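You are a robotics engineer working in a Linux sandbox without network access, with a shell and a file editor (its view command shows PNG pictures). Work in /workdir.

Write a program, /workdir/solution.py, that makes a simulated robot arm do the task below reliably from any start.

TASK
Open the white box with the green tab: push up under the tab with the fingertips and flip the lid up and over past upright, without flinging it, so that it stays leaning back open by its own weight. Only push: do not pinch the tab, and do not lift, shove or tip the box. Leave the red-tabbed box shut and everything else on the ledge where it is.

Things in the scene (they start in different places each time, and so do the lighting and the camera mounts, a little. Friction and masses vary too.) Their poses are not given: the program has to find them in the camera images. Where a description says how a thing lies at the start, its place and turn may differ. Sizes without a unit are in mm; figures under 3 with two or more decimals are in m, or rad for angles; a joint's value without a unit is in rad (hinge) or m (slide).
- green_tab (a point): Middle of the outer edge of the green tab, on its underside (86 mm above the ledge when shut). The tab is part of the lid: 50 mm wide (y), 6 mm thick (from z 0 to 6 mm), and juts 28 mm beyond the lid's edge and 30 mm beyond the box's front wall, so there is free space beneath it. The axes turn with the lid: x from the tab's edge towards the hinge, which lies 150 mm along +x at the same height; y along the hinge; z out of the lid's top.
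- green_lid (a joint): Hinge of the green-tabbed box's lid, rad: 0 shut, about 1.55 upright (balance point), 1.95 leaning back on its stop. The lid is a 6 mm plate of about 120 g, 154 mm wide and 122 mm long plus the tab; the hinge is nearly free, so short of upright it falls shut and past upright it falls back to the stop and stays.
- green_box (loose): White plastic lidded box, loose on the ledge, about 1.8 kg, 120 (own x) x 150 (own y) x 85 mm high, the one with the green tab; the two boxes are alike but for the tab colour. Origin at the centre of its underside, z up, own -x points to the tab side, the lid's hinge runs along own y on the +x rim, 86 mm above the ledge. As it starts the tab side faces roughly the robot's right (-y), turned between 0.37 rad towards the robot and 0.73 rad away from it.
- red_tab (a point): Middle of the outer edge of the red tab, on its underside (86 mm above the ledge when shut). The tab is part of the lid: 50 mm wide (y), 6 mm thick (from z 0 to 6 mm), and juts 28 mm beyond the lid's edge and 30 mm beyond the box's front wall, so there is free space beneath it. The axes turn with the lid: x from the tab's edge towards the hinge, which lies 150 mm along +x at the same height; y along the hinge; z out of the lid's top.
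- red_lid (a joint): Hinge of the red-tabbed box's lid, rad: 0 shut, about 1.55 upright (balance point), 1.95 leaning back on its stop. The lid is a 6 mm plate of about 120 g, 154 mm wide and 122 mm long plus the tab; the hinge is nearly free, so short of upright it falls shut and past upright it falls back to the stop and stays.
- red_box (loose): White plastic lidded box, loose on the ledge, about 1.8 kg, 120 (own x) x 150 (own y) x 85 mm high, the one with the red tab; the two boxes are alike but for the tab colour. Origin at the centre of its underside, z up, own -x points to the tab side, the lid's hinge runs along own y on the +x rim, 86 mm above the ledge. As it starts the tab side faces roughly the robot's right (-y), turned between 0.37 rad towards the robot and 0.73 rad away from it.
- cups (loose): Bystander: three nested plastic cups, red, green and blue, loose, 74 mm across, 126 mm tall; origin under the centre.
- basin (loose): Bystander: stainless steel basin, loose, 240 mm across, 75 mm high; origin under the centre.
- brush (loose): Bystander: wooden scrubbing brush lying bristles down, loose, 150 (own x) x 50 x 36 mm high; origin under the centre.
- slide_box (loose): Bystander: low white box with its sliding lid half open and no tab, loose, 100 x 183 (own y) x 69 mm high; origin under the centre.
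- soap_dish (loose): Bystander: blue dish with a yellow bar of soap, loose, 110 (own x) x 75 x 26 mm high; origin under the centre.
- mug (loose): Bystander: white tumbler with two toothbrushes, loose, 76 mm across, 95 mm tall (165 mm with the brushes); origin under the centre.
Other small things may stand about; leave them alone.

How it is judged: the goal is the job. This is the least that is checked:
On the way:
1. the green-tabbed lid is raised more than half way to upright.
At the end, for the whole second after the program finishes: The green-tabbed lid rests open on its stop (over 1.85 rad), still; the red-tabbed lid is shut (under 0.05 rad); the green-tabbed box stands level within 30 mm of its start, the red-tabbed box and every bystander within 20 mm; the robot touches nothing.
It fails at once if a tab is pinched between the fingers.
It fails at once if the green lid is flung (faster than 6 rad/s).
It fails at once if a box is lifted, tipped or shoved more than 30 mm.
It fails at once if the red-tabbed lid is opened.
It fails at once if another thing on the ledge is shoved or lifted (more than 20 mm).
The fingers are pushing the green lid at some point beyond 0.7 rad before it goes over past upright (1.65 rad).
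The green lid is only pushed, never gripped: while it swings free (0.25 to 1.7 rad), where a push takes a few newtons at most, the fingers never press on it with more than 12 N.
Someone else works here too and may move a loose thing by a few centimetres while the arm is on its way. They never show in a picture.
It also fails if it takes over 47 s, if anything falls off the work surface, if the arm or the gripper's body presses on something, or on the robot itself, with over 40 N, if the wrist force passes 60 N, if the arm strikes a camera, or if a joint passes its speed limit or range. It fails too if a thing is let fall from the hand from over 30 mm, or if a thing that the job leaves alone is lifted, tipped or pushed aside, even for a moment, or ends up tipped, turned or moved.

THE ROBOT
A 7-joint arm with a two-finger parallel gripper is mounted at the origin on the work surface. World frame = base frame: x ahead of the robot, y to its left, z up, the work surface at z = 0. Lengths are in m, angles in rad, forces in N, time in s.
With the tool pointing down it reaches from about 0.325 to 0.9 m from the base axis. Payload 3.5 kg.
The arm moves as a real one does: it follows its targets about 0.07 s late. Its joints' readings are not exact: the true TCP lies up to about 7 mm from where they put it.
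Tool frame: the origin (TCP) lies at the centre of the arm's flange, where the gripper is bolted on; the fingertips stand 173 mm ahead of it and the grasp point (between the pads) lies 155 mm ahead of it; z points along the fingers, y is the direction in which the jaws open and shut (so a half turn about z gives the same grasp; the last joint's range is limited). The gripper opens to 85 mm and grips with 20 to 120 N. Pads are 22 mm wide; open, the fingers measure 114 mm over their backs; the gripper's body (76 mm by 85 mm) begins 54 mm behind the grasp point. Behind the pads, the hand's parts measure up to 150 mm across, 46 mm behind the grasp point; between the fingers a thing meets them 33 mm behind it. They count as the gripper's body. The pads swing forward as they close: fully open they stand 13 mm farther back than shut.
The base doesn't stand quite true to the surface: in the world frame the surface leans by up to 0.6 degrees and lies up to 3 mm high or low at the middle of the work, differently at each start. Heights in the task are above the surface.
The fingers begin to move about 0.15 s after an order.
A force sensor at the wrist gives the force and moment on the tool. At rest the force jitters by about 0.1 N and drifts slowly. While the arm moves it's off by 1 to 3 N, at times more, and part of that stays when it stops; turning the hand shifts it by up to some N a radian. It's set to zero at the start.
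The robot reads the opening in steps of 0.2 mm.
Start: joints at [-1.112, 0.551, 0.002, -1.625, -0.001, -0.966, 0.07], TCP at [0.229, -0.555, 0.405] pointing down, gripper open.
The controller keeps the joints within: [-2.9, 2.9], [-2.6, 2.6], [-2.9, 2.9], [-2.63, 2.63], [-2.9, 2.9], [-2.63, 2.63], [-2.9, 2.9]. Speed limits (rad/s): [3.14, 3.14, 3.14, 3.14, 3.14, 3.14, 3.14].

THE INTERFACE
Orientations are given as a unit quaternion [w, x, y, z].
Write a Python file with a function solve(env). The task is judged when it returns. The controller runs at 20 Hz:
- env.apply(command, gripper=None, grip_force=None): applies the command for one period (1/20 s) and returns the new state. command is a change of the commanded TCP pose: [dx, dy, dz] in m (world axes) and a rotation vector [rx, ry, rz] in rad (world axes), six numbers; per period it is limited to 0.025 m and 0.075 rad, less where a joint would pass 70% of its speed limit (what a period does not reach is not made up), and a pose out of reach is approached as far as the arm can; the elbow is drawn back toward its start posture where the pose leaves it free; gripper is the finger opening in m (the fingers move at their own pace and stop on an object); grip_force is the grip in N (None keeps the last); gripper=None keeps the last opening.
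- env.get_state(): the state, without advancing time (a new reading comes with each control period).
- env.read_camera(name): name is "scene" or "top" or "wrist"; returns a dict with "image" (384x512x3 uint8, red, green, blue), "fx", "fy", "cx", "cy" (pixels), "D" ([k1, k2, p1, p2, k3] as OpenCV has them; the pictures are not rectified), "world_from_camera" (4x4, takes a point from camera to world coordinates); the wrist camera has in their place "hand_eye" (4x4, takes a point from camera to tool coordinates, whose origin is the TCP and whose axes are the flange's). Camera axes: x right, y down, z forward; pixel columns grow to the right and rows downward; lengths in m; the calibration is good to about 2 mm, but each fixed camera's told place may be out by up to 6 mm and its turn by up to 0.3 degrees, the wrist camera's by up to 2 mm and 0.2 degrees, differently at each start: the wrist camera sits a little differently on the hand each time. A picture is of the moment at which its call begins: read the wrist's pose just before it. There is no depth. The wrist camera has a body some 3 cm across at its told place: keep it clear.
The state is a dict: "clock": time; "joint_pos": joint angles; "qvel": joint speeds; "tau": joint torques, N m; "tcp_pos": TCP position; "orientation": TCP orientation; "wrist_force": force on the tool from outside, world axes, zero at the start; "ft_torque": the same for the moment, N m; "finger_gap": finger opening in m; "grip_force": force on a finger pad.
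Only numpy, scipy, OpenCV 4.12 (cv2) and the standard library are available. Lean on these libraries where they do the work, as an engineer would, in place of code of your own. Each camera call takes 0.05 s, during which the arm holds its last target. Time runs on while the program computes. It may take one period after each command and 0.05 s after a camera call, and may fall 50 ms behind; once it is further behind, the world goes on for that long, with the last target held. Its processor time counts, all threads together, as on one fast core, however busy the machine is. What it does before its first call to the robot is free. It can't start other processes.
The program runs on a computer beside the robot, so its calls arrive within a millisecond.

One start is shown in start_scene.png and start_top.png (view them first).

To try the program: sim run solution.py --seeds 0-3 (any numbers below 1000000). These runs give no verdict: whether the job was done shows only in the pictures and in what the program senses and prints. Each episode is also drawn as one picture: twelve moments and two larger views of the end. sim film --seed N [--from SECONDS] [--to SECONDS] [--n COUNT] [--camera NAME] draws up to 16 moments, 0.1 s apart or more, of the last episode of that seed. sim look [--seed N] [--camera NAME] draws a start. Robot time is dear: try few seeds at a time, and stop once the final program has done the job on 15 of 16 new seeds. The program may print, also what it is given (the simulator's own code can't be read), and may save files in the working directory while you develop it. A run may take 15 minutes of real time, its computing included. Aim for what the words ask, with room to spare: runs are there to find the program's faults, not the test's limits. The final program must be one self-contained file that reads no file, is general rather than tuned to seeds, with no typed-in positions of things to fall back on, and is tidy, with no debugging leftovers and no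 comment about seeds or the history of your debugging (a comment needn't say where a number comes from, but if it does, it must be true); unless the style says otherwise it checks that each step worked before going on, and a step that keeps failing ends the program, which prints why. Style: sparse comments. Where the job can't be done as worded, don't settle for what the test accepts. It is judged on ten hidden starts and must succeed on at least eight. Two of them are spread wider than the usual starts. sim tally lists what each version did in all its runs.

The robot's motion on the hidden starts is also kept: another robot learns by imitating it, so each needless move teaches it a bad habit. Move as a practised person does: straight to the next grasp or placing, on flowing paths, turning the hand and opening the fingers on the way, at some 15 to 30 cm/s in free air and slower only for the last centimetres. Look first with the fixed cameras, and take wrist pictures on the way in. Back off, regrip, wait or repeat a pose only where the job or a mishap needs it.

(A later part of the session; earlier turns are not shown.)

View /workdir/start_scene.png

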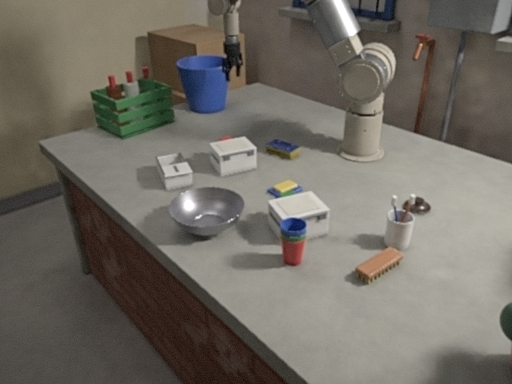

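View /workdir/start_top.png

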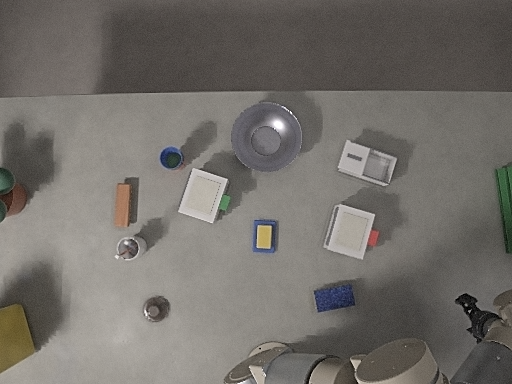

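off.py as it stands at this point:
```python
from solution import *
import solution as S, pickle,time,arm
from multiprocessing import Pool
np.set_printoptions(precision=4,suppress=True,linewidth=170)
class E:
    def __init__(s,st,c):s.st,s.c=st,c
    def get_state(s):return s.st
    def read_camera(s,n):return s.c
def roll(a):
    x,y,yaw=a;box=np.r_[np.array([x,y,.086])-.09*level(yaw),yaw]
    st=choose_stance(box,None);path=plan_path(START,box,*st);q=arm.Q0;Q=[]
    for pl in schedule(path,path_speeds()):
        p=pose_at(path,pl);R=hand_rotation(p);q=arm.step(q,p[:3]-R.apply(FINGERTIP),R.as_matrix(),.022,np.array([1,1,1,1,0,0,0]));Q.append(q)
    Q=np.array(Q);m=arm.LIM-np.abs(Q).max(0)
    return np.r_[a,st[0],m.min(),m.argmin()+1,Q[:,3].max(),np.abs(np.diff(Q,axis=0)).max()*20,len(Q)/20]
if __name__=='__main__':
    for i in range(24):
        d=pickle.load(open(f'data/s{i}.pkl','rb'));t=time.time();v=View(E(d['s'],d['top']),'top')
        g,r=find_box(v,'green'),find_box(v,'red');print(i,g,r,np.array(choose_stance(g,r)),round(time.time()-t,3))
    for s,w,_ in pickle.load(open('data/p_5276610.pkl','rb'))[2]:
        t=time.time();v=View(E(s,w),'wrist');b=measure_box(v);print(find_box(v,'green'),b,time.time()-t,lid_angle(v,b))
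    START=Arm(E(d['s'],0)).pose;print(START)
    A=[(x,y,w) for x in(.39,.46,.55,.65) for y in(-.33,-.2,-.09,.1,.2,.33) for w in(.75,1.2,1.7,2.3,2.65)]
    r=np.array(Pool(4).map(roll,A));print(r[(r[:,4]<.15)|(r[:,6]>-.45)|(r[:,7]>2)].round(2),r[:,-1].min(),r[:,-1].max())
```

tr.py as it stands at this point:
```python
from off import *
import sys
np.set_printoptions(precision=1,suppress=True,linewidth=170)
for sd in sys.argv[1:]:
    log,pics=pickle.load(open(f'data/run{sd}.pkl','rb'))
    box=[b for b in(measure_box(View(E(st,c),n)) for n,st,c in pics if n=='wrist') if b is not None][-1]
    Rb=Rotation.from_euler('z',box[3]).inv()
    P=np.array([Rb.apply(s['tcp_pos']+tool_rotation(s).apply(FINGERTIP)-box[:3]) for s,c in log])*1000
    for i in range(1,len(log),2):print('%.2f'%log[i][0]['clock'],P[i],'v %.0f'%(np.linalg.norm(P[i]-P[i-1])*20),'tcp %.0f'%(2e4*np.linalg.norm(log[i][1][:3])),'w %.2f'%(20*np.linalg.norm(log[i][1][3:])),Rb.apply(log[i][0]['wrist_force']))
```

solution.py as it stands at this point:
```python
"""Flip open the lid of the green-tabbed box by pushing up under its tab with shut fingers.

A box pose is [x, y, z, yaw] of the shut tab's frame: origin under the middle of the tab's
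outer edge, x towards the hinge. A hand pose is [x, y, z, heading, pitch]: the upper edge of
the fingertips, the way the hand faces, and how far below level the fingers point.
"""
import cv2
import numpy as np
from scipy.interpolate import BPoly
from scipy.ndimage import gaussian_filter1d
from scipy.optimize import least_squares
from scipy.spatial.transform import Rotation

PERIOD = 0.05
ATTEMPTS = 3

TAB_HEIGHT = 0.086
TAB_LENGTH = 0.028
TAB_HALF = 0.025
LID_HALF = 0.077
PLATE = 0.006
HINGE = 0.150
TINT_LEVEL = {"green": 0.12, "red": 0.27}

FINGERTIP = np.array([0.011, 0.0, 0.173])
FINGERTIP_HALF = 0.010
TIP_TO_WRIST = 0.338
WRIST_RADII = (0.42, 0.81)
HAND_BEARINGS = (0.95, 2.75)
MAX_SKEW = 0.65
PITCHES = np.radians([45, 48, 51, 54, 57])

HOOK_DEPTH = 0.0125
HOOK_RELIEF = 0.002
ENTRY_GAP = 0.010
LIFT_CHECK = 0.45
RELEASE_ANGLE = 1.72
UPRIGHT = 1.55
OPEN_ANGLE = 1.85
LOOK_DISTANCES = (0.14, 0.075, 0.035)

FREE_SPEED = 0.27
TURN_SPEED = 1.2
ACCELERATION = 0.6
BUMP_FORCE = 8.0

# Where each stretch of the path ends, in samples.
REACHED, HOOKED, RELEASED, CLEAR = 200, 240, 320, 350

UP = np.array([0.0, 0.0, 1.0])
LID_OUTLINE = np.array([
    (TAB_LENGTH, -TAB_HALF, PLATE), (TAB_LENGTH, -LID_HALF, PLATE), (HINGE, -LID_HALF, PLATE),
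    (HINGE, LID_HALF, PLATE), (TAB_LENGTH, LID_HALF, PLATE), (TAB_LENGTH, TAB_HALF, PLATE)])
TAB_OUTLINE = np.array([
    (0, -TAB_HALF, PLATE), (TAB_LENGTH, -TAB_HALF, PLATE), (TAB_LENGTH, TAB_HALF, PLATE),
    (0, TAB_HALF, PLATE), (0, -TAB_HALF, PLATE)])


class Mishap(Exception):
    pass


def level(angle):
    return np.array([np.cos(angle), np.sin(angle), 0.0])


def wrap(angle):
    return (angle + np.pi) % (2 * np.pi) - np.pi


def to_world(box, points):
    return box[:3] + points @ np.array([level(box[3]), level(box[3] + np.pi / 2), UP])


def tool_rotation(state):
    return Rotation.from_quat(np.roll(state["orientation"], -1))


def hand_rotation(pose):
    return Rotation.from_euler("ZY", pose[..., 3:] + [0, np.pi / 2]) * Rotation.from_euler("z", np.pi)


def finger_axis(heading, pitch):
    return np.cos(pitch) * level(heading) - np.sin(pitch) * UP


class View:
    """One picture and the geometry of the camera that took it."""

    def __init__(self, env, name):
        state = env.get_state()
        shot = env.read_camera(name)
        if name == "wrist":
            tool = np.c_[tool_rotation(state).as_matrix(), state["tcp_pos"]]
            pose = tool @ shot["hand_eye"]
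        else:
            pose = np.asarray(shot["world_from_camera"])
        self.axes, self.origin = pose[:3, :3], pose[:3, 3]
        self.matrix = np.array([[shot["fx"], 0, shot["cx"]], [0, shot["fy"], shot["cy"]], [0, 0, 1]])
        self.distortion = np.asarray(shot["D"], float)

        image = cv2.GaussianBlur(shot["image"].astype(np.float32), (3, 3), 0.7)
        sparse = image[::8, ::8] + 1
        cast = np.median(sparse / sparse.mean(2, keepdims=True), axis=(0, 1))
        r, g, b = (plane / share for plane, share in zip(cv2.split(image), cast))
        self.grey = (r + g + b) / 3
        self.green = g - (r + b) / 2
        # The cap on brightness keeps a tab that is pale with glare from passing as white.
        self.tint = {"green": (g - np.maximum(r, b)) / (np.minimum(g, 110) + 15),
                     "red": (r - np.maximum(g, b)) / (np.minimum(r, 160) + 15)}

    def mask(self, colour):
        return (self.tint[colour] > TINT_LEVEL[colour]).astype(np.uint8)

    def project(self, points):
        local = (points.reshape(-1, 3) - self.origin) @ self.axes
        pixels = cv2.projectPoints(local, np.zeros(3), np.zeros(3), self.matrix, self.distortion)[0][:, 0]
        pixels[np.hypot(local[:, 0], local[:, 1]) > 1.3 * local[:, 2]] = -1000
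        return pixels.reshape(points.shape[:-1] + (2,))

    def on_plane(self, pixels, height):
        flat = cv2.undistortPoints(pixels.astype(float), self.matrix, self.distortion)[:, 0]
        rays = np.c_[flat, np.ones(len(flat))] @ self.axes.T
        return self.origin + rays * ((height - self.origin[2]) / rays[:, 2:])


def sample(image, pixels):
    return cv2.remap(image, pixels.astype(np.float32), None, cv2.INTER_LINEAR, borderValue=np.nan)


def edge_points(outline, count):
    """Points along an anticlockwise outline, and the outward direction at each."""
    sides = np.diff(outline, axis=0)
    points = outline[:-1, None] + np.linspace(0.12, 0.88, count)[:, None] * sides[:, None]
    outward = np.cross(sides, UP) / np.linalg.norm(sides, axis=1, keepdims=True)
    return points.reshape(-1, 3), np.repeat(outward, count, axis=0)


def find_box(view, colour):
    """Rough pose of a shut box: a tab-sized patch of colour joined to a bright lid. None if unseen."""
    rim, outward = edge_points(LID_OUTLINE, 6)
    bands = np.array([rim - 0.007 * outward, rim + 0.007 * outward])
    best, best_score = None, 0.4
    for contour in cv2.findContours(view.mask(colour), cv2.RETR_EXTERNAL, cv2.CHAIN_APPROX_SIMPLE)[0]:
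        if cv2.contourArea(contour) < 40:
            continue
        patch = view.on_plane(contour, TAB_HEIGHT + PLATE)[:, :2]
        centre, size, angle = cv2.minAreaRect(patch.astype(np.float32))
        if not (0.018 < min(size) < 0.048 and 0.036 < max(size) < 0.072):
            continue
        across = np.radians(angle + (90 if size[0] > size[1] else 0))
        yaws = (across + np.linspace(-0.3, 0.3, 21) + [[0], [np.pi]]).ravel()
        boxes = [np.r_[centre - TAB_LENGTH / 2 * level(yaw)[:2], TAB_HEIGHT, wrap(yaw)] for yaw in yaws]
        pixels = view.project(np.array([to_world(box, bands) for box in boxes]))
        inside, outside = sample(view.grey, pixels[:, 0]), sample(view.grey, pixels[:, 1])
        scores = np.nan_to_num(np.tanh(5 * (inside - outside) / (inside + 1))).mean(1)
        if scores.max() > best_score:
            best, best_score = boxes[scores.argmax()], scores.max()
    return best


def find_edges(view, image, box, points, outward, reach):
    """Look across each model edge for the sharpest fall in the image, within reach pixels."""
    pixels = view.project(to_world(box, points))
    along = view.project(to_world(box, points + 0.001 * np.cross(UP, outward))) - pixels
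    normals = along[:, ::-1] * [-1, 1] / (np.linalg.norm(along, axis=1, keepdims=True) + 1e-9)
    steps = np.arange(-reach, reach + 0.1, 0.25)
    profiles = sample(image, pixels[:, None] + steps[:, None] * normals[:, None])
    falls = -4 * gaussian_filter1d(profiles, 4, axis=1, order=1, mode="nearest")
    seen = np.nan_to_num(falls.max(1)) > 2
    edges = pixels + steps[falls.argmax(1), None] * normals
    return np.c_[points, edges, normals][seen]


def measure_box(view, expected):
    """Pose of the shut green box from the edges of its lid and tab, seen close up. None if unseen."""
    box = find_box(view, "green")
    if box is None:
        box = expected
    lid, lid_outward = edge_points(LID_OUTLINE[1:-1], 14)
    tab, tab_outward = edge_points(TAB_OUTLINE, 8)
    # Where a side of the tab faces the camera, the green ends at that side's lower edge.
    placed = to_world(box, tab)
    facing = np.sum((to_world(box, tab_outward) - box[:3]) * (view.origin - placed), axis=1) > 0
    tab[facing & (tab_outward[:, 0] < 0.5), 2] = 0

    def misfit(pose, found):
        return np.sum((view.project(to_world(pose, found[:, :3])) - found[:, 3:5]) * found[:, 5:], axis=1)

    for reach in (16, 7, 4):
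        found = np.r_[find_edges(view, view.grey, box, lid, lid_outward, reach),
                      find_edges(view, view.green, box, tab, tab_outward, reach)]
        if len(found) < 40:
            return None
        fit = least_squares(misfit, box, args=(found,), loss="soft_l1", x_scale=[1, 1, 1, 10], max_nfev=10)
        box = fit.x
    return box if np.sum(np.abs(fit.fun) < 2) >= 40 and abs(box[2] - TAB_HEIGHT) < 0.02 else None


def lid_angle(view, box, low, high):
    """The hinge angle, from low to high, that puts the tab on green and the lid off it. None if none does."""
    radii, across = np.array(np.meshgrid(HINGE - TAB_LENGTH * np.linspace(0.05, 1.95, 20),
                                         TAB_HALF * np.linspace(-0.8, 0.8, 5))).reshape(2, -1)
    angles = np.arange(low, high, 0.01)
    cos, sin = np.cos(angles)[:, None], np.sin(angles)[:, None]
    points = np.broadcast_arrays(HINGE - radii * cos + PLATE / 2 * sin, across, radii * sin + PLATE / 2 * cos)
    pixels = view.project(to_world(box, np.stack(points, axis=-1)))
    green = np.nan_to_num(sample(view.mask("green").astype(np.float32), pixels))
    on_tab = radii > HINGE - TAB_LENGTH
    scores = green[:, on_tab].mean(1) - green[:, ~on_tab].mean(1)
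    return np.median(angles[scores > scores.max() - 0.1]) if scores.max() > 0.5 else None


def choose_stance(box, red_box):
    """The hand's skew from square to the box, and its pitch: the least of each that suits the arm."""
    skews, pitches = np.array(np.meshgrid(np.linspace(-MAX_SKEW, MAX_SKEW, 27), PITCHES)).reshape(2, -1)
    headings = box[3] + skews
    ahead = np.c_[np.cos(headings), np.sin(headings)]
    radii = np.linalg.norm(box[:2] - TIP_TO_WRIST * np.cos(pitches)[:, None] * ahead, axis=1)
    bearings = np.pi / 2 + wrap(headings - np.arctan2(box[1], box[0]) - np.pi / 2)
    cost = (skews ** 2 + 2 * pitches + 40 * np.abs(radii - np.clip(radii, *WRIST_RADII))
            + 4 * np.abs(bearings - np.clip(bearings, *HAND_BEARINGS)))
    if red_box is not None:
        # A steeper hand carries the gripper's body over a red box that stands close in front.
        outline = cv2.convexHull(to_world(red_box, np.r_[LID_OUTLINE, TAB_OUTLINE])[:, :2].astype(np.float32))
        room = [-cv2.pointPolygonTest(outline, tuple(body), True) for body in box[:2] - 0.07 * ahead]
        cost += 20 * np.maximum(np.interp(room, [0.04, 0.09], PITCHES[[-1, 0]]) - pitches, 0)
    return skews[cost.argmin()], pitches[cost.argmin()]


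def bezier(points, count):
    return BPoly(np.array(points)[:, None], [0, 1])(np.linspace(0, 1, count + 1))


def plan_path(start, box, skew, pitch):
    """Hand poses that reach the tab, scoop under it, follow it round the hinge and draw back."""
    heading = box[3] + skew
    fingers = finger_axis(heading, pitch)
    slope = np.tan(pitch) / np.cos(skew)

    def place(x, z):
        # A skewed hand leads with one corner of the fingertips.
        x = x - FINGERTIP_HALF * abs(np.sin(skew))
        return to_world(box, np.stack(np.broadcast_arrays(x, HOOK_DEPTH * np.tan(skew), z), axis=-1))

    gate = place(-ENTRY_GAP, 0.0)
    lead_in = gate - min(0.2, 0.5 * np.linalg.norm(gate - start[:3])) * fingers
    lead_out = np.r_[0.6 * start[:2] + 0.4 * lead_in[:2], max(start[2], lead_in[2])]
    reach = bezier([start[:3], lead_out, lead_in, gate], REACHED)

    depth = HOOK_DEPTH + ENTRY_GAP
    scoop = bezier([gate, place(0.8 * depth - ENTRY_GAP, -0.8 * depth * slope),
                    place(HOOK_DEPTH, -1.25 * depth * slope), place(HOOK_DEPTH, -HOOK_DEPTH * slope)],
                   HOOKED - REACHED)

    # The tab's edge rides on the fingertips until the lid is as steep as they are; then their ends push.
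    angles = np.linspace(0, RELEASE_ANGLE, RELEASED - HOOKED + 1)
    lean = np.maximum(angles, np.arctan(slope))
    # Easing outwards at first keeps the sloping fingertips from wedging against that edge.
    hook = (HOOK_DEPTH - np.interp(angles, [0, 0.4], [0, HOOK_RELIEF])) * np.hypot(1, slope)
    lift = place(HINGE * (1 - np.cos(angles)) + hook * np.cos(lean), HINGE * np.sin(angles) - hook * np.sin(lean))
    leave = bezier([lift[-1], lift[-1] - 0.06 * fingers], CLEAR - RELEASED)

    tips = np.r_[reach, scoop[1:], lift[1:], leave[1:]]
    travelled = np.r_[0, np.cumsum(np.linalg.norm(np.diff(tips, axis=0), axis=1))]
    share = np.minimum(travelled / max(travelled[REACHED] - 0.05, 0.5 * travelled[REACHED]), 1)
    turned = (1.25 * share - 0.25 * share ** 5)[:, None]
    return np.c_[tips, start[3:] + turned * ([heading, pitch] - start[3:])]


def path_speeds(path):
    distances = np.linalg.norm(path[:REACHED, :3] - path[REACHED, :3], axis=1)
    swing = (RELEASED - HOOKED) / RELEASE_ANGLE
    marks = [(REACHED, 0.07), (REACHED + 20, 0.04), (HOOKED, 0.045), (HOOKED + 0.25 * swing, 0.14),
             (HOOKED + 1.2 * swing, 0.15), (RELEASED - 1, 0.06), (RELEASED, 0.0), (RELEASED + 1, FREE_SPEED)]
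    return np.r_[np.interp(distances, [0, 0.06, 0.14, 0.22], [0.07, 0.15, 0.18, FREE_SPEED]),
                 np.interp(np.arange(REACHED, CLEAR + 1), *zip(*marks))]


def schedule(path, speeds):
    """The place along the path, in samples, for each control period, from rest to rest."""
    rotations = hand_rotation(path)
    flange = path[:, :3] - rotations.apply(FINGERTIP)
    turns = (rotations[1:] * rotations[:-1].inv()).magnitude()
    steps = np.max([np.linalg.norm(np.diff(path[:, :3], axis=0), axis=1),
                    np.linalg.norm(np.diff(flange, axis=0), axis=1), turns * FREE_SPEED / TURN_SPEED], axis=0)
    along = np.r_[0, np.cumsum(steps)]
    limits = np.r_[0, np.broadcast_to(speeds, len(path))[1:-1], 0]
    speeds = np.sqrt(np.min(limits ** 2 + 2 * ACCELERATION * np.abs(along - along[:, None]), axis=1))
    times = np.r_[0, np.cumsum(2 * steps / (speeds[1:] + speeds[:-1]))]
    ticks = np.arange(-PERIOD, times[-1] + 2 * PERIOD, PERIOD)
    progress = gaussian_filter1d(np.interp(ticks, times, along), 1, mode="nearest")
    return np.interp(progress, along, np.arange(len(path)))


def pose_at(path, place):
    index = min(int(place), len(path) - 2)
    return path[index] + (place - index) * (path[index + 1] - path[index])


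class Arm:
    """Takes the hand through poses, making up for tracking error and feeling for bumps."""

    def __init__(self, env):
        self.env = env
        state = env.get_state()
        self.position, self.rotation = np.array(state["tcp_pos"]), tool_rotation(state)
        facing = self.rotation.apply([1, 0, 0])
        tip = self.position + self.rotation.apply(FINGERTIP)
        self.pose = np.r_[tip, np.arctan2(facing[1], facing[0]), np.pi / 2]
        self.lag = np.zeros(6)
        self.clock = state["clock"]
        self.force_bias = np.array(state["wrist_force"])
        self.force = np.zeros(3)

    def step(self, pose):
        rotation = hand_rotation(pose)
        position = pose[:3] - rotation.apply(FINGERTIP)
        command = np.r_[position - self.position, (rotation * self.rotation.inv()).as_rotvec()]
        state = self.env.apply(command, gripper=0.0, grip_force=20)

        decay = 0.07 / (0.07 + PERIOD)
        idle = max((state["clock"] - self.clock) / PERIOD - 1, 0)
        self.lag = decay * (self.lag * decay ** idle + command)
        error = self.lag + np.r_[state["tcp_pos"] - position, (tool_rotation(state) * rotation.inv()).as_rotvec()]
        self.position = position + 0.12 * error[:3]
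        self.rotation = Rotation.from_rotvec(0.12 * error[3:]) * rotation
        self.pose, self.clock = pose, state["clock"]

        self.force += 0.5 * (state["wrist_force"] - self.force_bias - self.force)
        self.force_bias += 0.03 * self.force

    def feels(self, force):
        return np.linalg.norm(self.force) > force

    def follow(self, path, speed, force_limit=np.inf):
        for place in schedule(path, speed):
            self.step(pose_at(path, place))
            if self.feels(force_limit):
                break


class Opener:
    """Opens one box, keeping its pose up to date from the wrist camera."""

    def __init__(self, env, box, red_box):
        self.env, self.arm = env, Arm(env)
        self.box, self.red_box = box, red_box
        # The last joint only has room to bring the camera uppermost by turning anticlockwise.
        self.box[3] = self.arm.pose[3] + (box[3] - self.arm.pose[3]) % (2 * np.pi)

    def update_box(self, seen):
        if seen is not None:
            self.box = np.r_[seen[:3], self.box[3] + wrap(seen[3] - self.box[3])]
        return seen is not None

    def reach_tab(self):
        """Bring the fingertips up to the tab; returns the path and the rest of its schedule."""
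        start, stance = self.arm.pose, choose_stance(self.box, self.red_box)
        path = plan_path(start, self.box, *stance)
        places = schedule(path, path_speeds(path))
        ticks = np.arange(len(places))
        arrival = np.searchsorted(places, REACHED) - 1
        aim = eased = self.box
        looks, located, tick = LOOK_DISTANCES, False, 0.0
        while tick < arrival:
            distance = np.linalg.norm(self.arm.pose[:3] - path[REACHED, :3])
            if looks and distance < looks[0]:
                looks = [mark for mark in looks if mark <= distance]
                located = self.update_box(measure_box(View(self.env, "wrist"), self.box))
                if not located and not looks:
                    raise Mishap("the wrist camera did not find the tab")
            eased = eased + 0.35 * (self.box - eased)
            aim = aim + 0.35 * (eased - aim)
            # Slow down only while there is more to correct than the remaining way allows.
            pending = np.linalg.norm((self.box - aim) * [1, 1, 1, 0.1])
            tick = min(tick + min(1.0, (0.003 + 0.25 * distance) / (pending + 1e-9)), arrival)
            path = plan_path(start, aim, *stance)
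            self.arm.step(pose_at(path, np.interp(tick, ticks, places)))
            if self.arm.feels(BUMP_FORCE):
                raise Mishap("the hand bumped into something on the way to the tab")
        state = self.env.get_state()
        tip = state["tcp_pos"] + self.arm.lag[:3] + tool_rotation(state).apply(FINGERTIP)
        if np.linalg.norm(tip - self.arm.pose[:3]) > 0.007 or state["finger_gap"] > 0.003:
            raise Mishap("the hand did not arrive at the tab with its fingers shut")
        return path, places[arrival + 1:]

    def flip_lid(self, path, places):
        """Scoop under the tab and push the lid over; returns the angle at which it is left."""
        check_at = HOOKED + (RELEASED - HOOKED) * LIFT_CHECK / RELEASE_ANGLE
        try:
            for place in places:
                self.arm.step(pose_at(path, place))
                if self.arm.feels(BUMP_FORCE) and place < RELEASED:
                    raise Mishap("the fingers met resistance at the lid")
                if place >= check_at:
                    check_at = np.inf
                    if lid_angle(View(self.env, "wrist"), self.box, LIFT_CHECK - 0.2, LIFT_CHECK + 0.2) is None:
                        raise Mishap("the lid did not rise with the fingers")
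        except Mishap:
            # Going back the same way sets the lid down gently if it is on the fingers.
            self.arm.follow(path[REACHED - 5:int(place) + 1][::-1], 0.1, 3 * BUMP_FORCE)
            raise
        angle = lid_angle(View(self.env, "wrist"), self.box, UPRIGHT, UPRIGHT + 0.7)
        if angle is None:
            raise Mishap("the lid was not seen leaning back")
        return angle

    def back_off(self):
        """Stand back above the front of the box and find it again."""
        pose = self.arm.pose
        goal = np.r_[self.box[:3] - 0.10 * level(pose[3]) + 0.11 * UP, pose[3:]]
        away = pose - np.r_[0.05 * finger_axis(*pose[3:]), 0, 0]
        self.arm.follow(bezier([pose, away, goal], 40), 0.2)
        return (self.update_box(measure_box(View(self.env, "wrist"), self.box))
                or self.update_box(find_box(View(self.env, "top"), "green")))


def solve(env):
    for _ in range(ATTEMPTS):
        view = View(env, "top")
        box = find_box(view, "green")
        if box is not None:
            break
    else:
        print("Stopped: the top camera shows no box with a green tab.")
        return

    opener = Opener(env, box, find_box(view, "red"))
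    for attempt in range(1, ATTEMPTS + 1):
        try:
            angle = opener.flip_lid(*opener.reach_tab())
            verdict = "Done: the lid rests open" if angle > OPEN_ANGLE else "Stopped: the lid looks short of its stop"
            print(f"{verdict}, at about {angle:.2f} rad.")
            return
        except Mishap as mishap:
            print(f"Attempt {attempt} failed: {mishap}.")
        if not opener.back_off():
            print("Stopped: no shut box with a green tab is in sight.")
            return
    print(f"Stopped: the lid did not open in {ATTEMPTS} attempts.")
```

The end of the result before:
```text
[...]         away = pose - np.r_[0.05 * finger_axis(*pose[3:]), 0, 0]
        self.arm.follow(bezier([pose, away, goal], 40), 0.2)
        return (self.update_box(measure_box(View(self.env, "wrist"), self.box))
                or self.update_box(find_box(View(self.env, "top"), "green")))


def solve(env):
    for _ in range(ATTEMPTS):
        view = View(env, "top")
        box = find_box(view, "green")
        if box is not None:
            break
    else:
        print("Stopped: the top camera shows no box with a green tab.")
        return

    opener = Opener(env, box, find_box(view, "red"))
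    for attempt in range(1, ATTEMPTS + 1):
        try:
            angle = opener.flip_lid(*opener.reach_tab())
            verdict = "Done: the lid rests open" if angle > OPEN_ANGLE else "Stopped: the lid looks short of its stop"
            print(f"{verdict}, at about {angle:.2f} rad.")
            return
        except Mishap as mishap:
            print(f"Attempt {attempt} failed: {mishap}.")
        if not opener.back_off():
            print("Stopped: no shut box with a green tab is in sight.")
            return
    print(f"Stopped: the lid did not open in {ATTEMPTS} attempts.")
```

```bash
cd /workdir; python3 - <<'E'
s=open('solution.py').read()
def rep(a,b):
    global s
    assert a in s,a;s=s.replace(a,b)
rep('''                    if lid_angle(View(self.env, "wrist"), self.box, LIFT_CHECK - 0.2, LIFT_CHECK + 0.2) is None:
''','''                    if not self.lid_is_rising():
''')
rep('''    def flip_lid(self''','''    def lid_is_rising(self):
        view = View(self.env, "wrist")
        raised = lid_angle(view, self.box, LIFT_CHECK - 0.2, LIFT_CHECK + 0.2) is not None
        # A shut tab that lies farther off falls on the same line of sight as a raised one.
        return raised and measure_box(view, self.box) is None

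    def flip_lid(self''')
rep('looks, located, tick = LOOK_DISTANCES, False, 0.0','looks, tick = LOOK_DISTANCES, 0.0')
open('solution.py','w').write(s)
E
OMP_NUM_THREADS=1 python3 - <<'E'
from off import *
for sd in range(11):
    log,pics=pickle.load(open(f'data/run{sd}.pkl','rb'));V=[View(E(st,c),n) for n,st,c in pics]
    b=measure_box(V[3],find_box(V[0],'green'));t=time.time()
    print(sd,lid_angle(V[4],b,.25,.65),find_box(V[4],'green'),measure_box(V[4],b),round(time.time()-t,3))
E
cat solution.py > dev.py; cat >> dev.py <<'E'

_solve=solve
def solve(env):
    n=[0];d=np.array([0,-0.03,0])
    class W:
        def get_state(s):return env.get_state()
        def apply(s,c,**k):return env.apply(c,**k)
        def read_camera(s,name):
            st=env.get_state();c=dict(env.read_camera(name));n[0]+=1
            if n[0]<=4:
                k='hand_eye' if name=='wrist' else 'world_from_camera';c[k]=c[k].copy()
                c[k][:3,3]+=tool_rotation(st).inv().apply(d) if name=='wrist' else d
            return c
    _solve(W())
E
sim run dev.py --seeds 13
```

```text
0 0.3900000000000001 None None 0.002
1 0.3800000000000001 None None 0.003
2 0.41500000000000015 None None 0.002
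3 0.42000000000000015 None None 0.003
4 0.3900000000000001 None None 0.003
5 0.43500000000000016 None None 0.003
6 0.40500000000000014 None None 0.003
7 0.4450000000000002 None None 0.003
8 0.43500000000000016 None None 0.003
9 0.41000000000000014 None None 0.003
10 0.40000000000000013 None None 0.002
seed 13: ran (14.65 s)
  peaks (forces smoothed over 0.04 s; joint_speed as a share of its limit): {'wrist_N': 2.45, 'joint_speed': 0.46}
  printed:
    Attempt 1 failed: the lid did not rise with the fingers.
    Done: the lid rests open, at about 1.93 rad.
seed 13 drawn, picture: /workdir/pics/film_42_13.png
1 run
```

```bash
cd /workdir; cat > ends.py <<'E'
import re,cv2,numpy as np
ims=[]
for sd,f in re.findall(r'seed (\d+) drawn, picture: (\S+)',open('out.txt').read()):
    im=cv2.resize(cv2.imread(f)[675:],(1000,375),interpolation=cv2.INTER_AREA);cv2.putText(im,sd,(520,45),0,1,(0,255,255),2);ims.append(im)
cv2.imwrite('m0.png',np.vstack([np.hstack(ims[i:i+2]) for i in range(0,len(ims),2)]))
E
sim run solution.py --seeds 1000-1007 | tee out.txt | grep -v drawn; python3 ends.py; sim tally | tail -2
```

View /workdir/m0.png

```text
seed 1000: ran (8.4 s)
  peaks (forces smoothed over 0.04 s; joint_speed as a share of its limit): {'wrist_N': 2.38, 'joint_speed': 0.54}
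  printed:
    Done: the lid rests open, at about 1.92 rad.
seed 1001: ran (10.1 s)
  peaks (forces smoothed over 0.04 s; joint_speed as a share of its limit): {'wrist_N': 2.59, 'joint_speed': 0.41}
  printed:
    Done: the lid rests open, at about 1.92 rad.
seed 1002: ran (8.95 s)
  peaks (forces smoothed over 0.04 s; joint_speed as a share of its limit): {'wrist_N': 2.64, 'joint_speed': 0.45}
  printed:
    Done: the lid rests open, at about 1.92 rad.
seed 1003: ran (9.15 s)
  peaks (forces smoothed over 0.04 s; joint_speed as a share of its limit): {'wrist_N': 2.74, 'joint_speed': 0.5}
  printed:
    Done: the lid rests open, at about 1.92 rad.
seed 1004: ran (9.0 s)
  peaks (forces smoothed over 0.04 s; joint_speed as a share of its limit): {'wrist_N': 3.03, 'joint_speed': 0.52}
  printed:
    Done: the lid rests open, at about 1.92 rad.
seed 1005: ran (9.6 s)
  peaks (forces smoothed over 0.04 s; joint_speed as a share of its limit): {'wrist_N': 3.06, 'joint_speed': 0.48}
  printed:
    Done: the lid rests open, at about 1.91 rad.
seed 1006: ran (8.7 s)
  peaks (forces smoothed over 0.04 s; joint_speed as a share of its limit): {'wrist_N': 3.12, 'joint_speed': 0.44}
  printed:
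    Done: the lid rests open, at about 1.93 rad.
seed 1007: ran (8.7 s)
  peaks (forces smoothed over 0.04 s; joint_speed as a share of its limit): {'wrist_N': 2.55, 'joint_speed': 0.46}
  printed:
    Done: the lid rests open, at about 1.92 rad.
8 run
version 10, dev.py: 1 runs, on seeds 13; peak wrist force 2 N, highest fall 0 mm, largest shift of a thing to be left alone 0 mm
version 11, solution.py as it stands: 8 runs, on seeds 1000-1007; peak wrist force 3 N, highest fall 0 mm, largest shift of a thing to be left alone 0 mm
```

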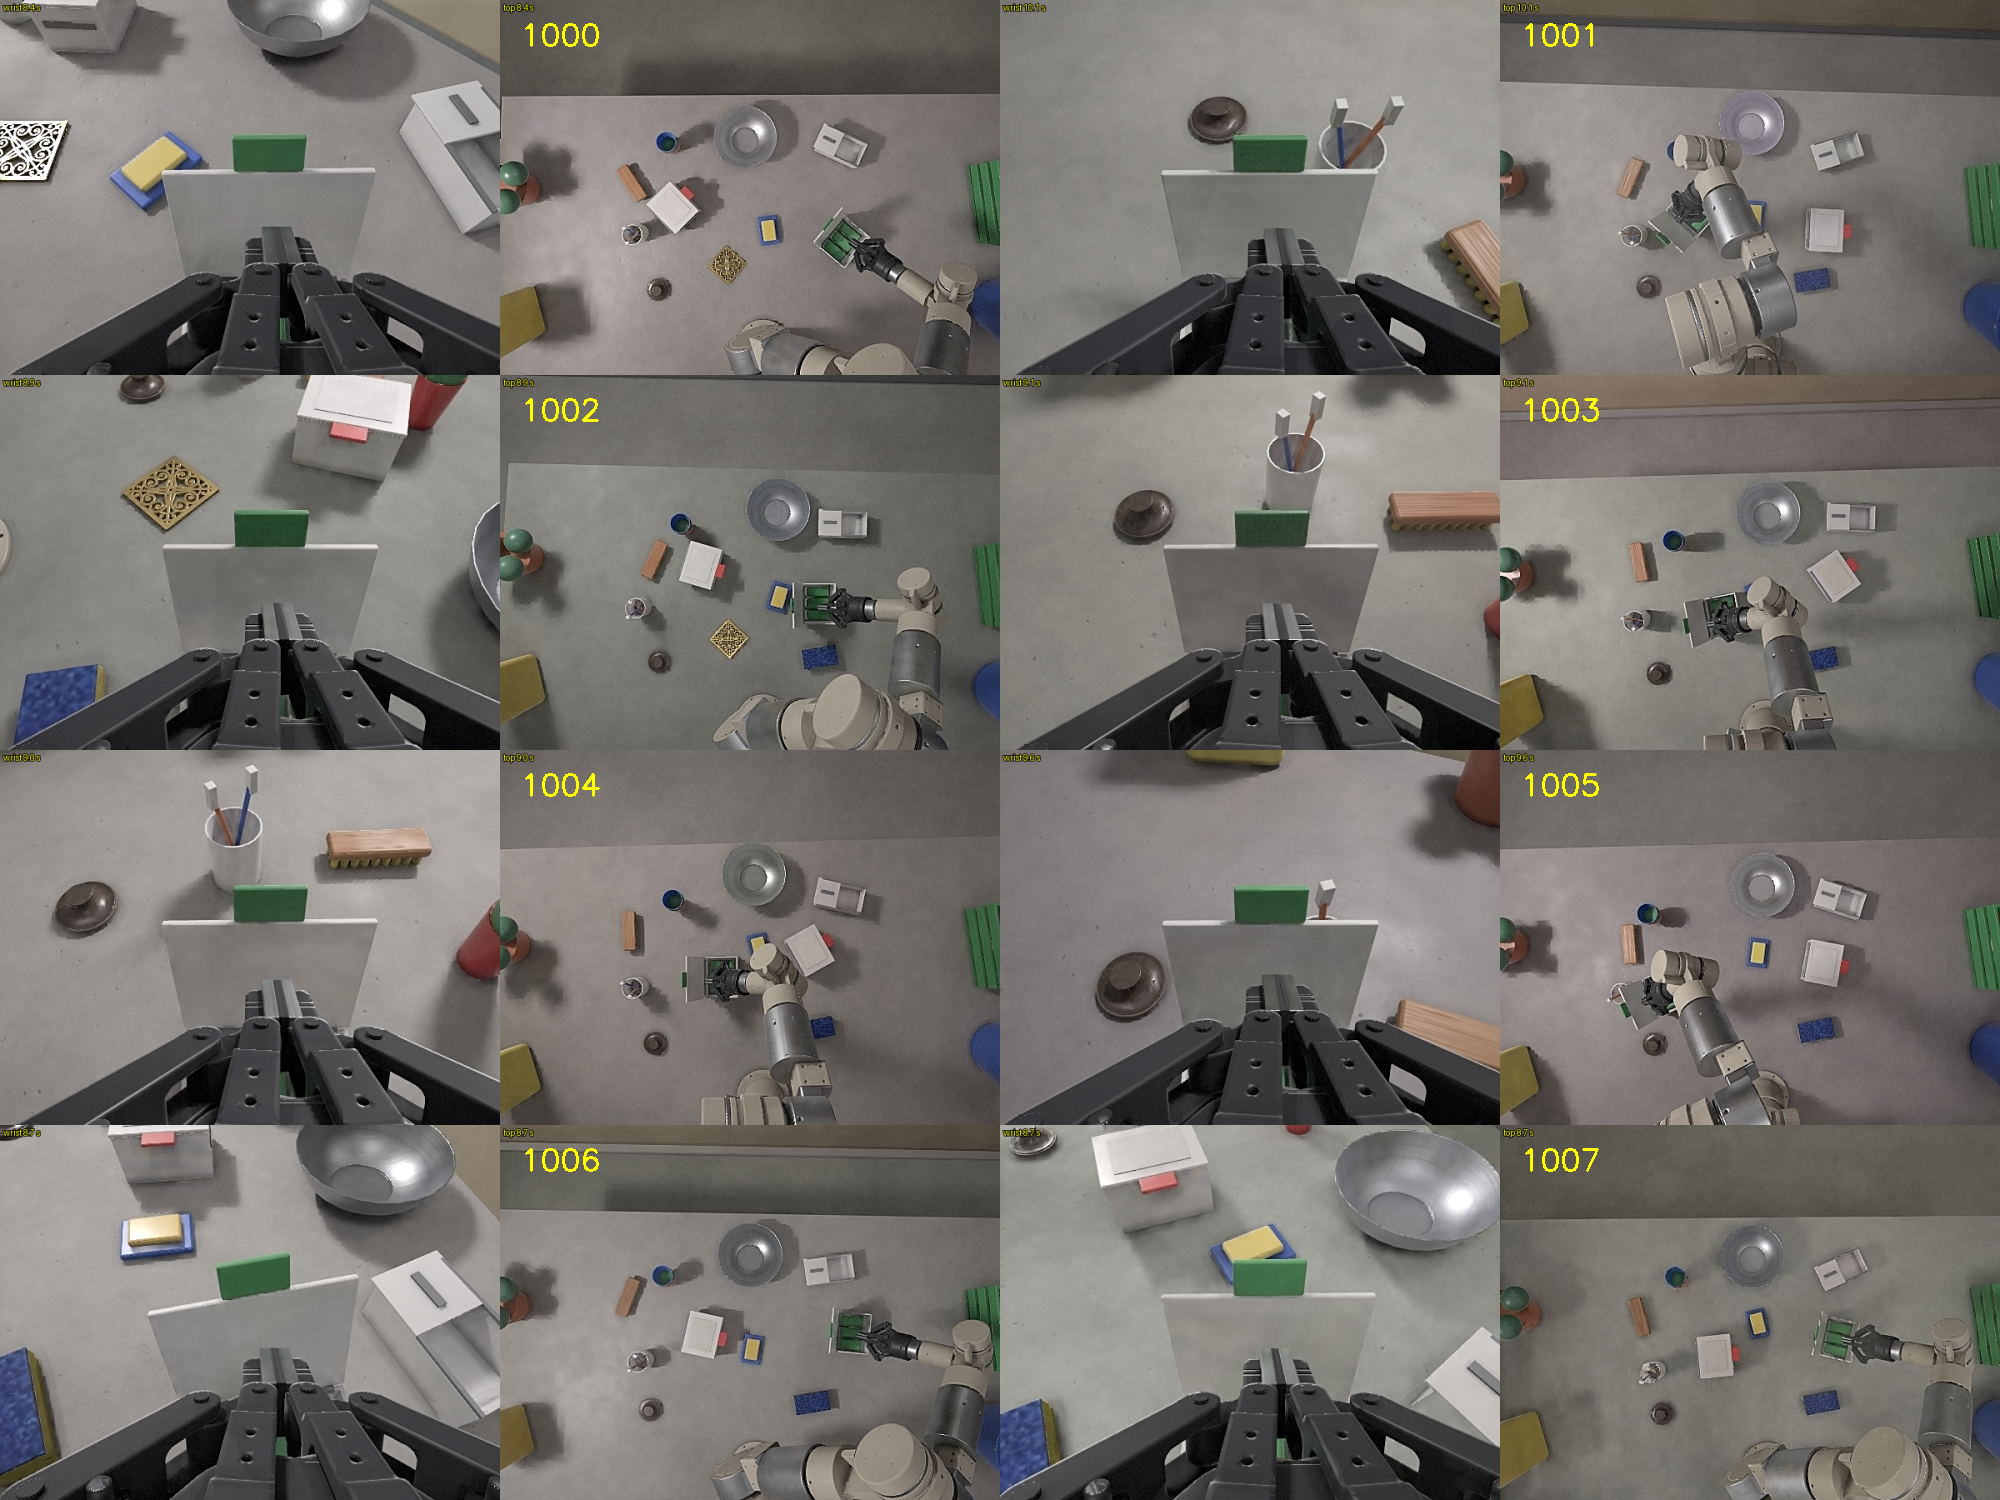

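```bash
cd /workdir; sim run solution.py --seeds 1008-1015 | tee out.txt | grep -v drawn; python3 ends.py; sim tally | tail -1
```

View /workdir/m0.png

```text
seed 1008: ran (9.65 s)
  peaks (forces smoothed over 0.04 s; joint_speed as a share of its limit): {'wrist_N': 3.09, 'joint_speed': 0.36}
  printed:
    Done: the lid rests open, at about 1.95 rad.
seed 1009: ran (9.1 s)
  peaks (forces smoothed over 0.04 s; joint_speed as a share of its limit): {'wrist_N': 3.02, 'joint_speed': 0.52}
  printed:
    Done: the lid rests open, at about 1.91 rad.
seed 1010: ran (9.95 s)
  peaks (forces smoothed over 0.04 s; joint_speed as a share of its limit): {'wrist_N': 2.89, 'joint_speed': 0.4}
  printed:
    Done: the lid rests open, at about 1.93 rad.
seed 1011: ran (8.75 s)
  peaks (forces smoothed over 0.04 s; joint_speed as a share of its limit): {'wrist_N': 2.89, 'joint_speed': 0.45}
  printed:
    Done: the lid rests open, at about 1.93 rad.
seed 1012: ran (9.55 s)
  peaks (forces smoothed over 0.04 s; joint_speed as a share of its limit): {'wrist_N': 2.68, 'joint_speed': 0.47}
  printed:
    Done: the lid rests open, at about 1.92 rad.
seed 1013: ran (9.6 s)
  peaks (forces smoothed over 0.04 s; joint_speed as a share of its limit): {'wrist_N': 2.5, 'joint_speed': 0.43}
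  printed:
    Done: the lid rests open, at about 1.93 rad.
seed 1014: ran (9.65 s)
  peaks (forces smoothed over 0.04 s; joint_speed as a share of its limit): {'wrist_N': 3.01, 'joint_speed': 0.4}
  printed:
    Done: the lid rests open, at about 1.94 rad.
seed 1015: ran (8.95 s)
  peaks (forces smoothed over 0.04 s; joint_speed as a share of its limit): {'wrist_N': 2.89, 'joint_speed': 0.45}
  printed:
    Done: the lid rests open, at about 1.93 rad.
8 run
version 11, solution.py as it stands: 16 runs, on seeds 1000-1015; peak wrist force 3 N, highest fall 0 mm, largest shift of a thing to be left alone 0 mm
```

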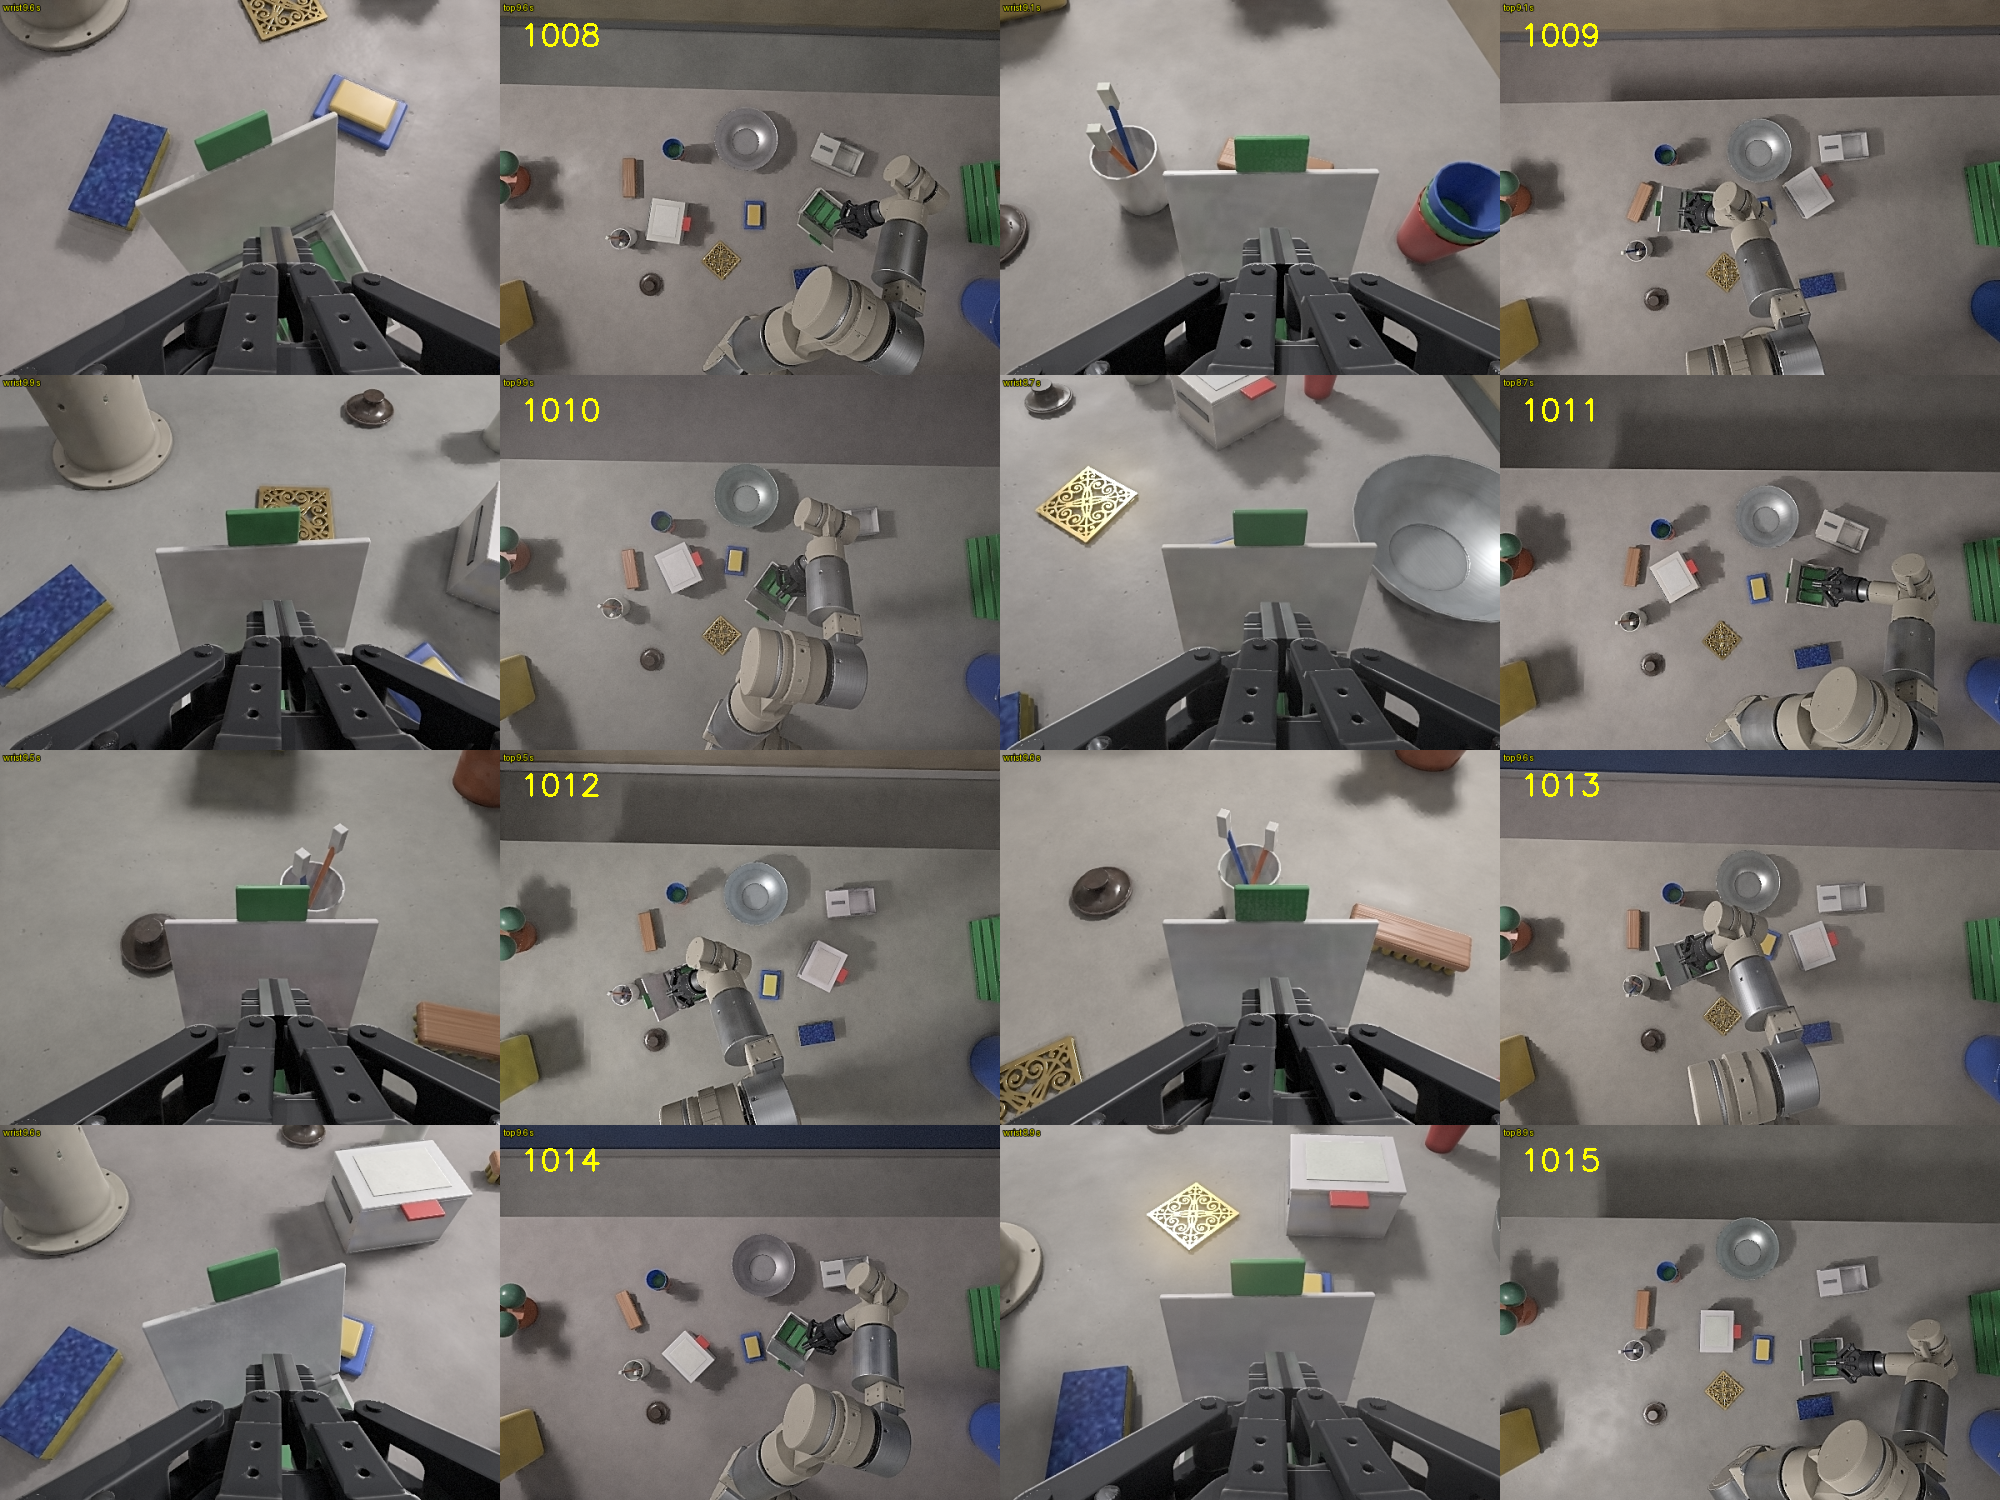

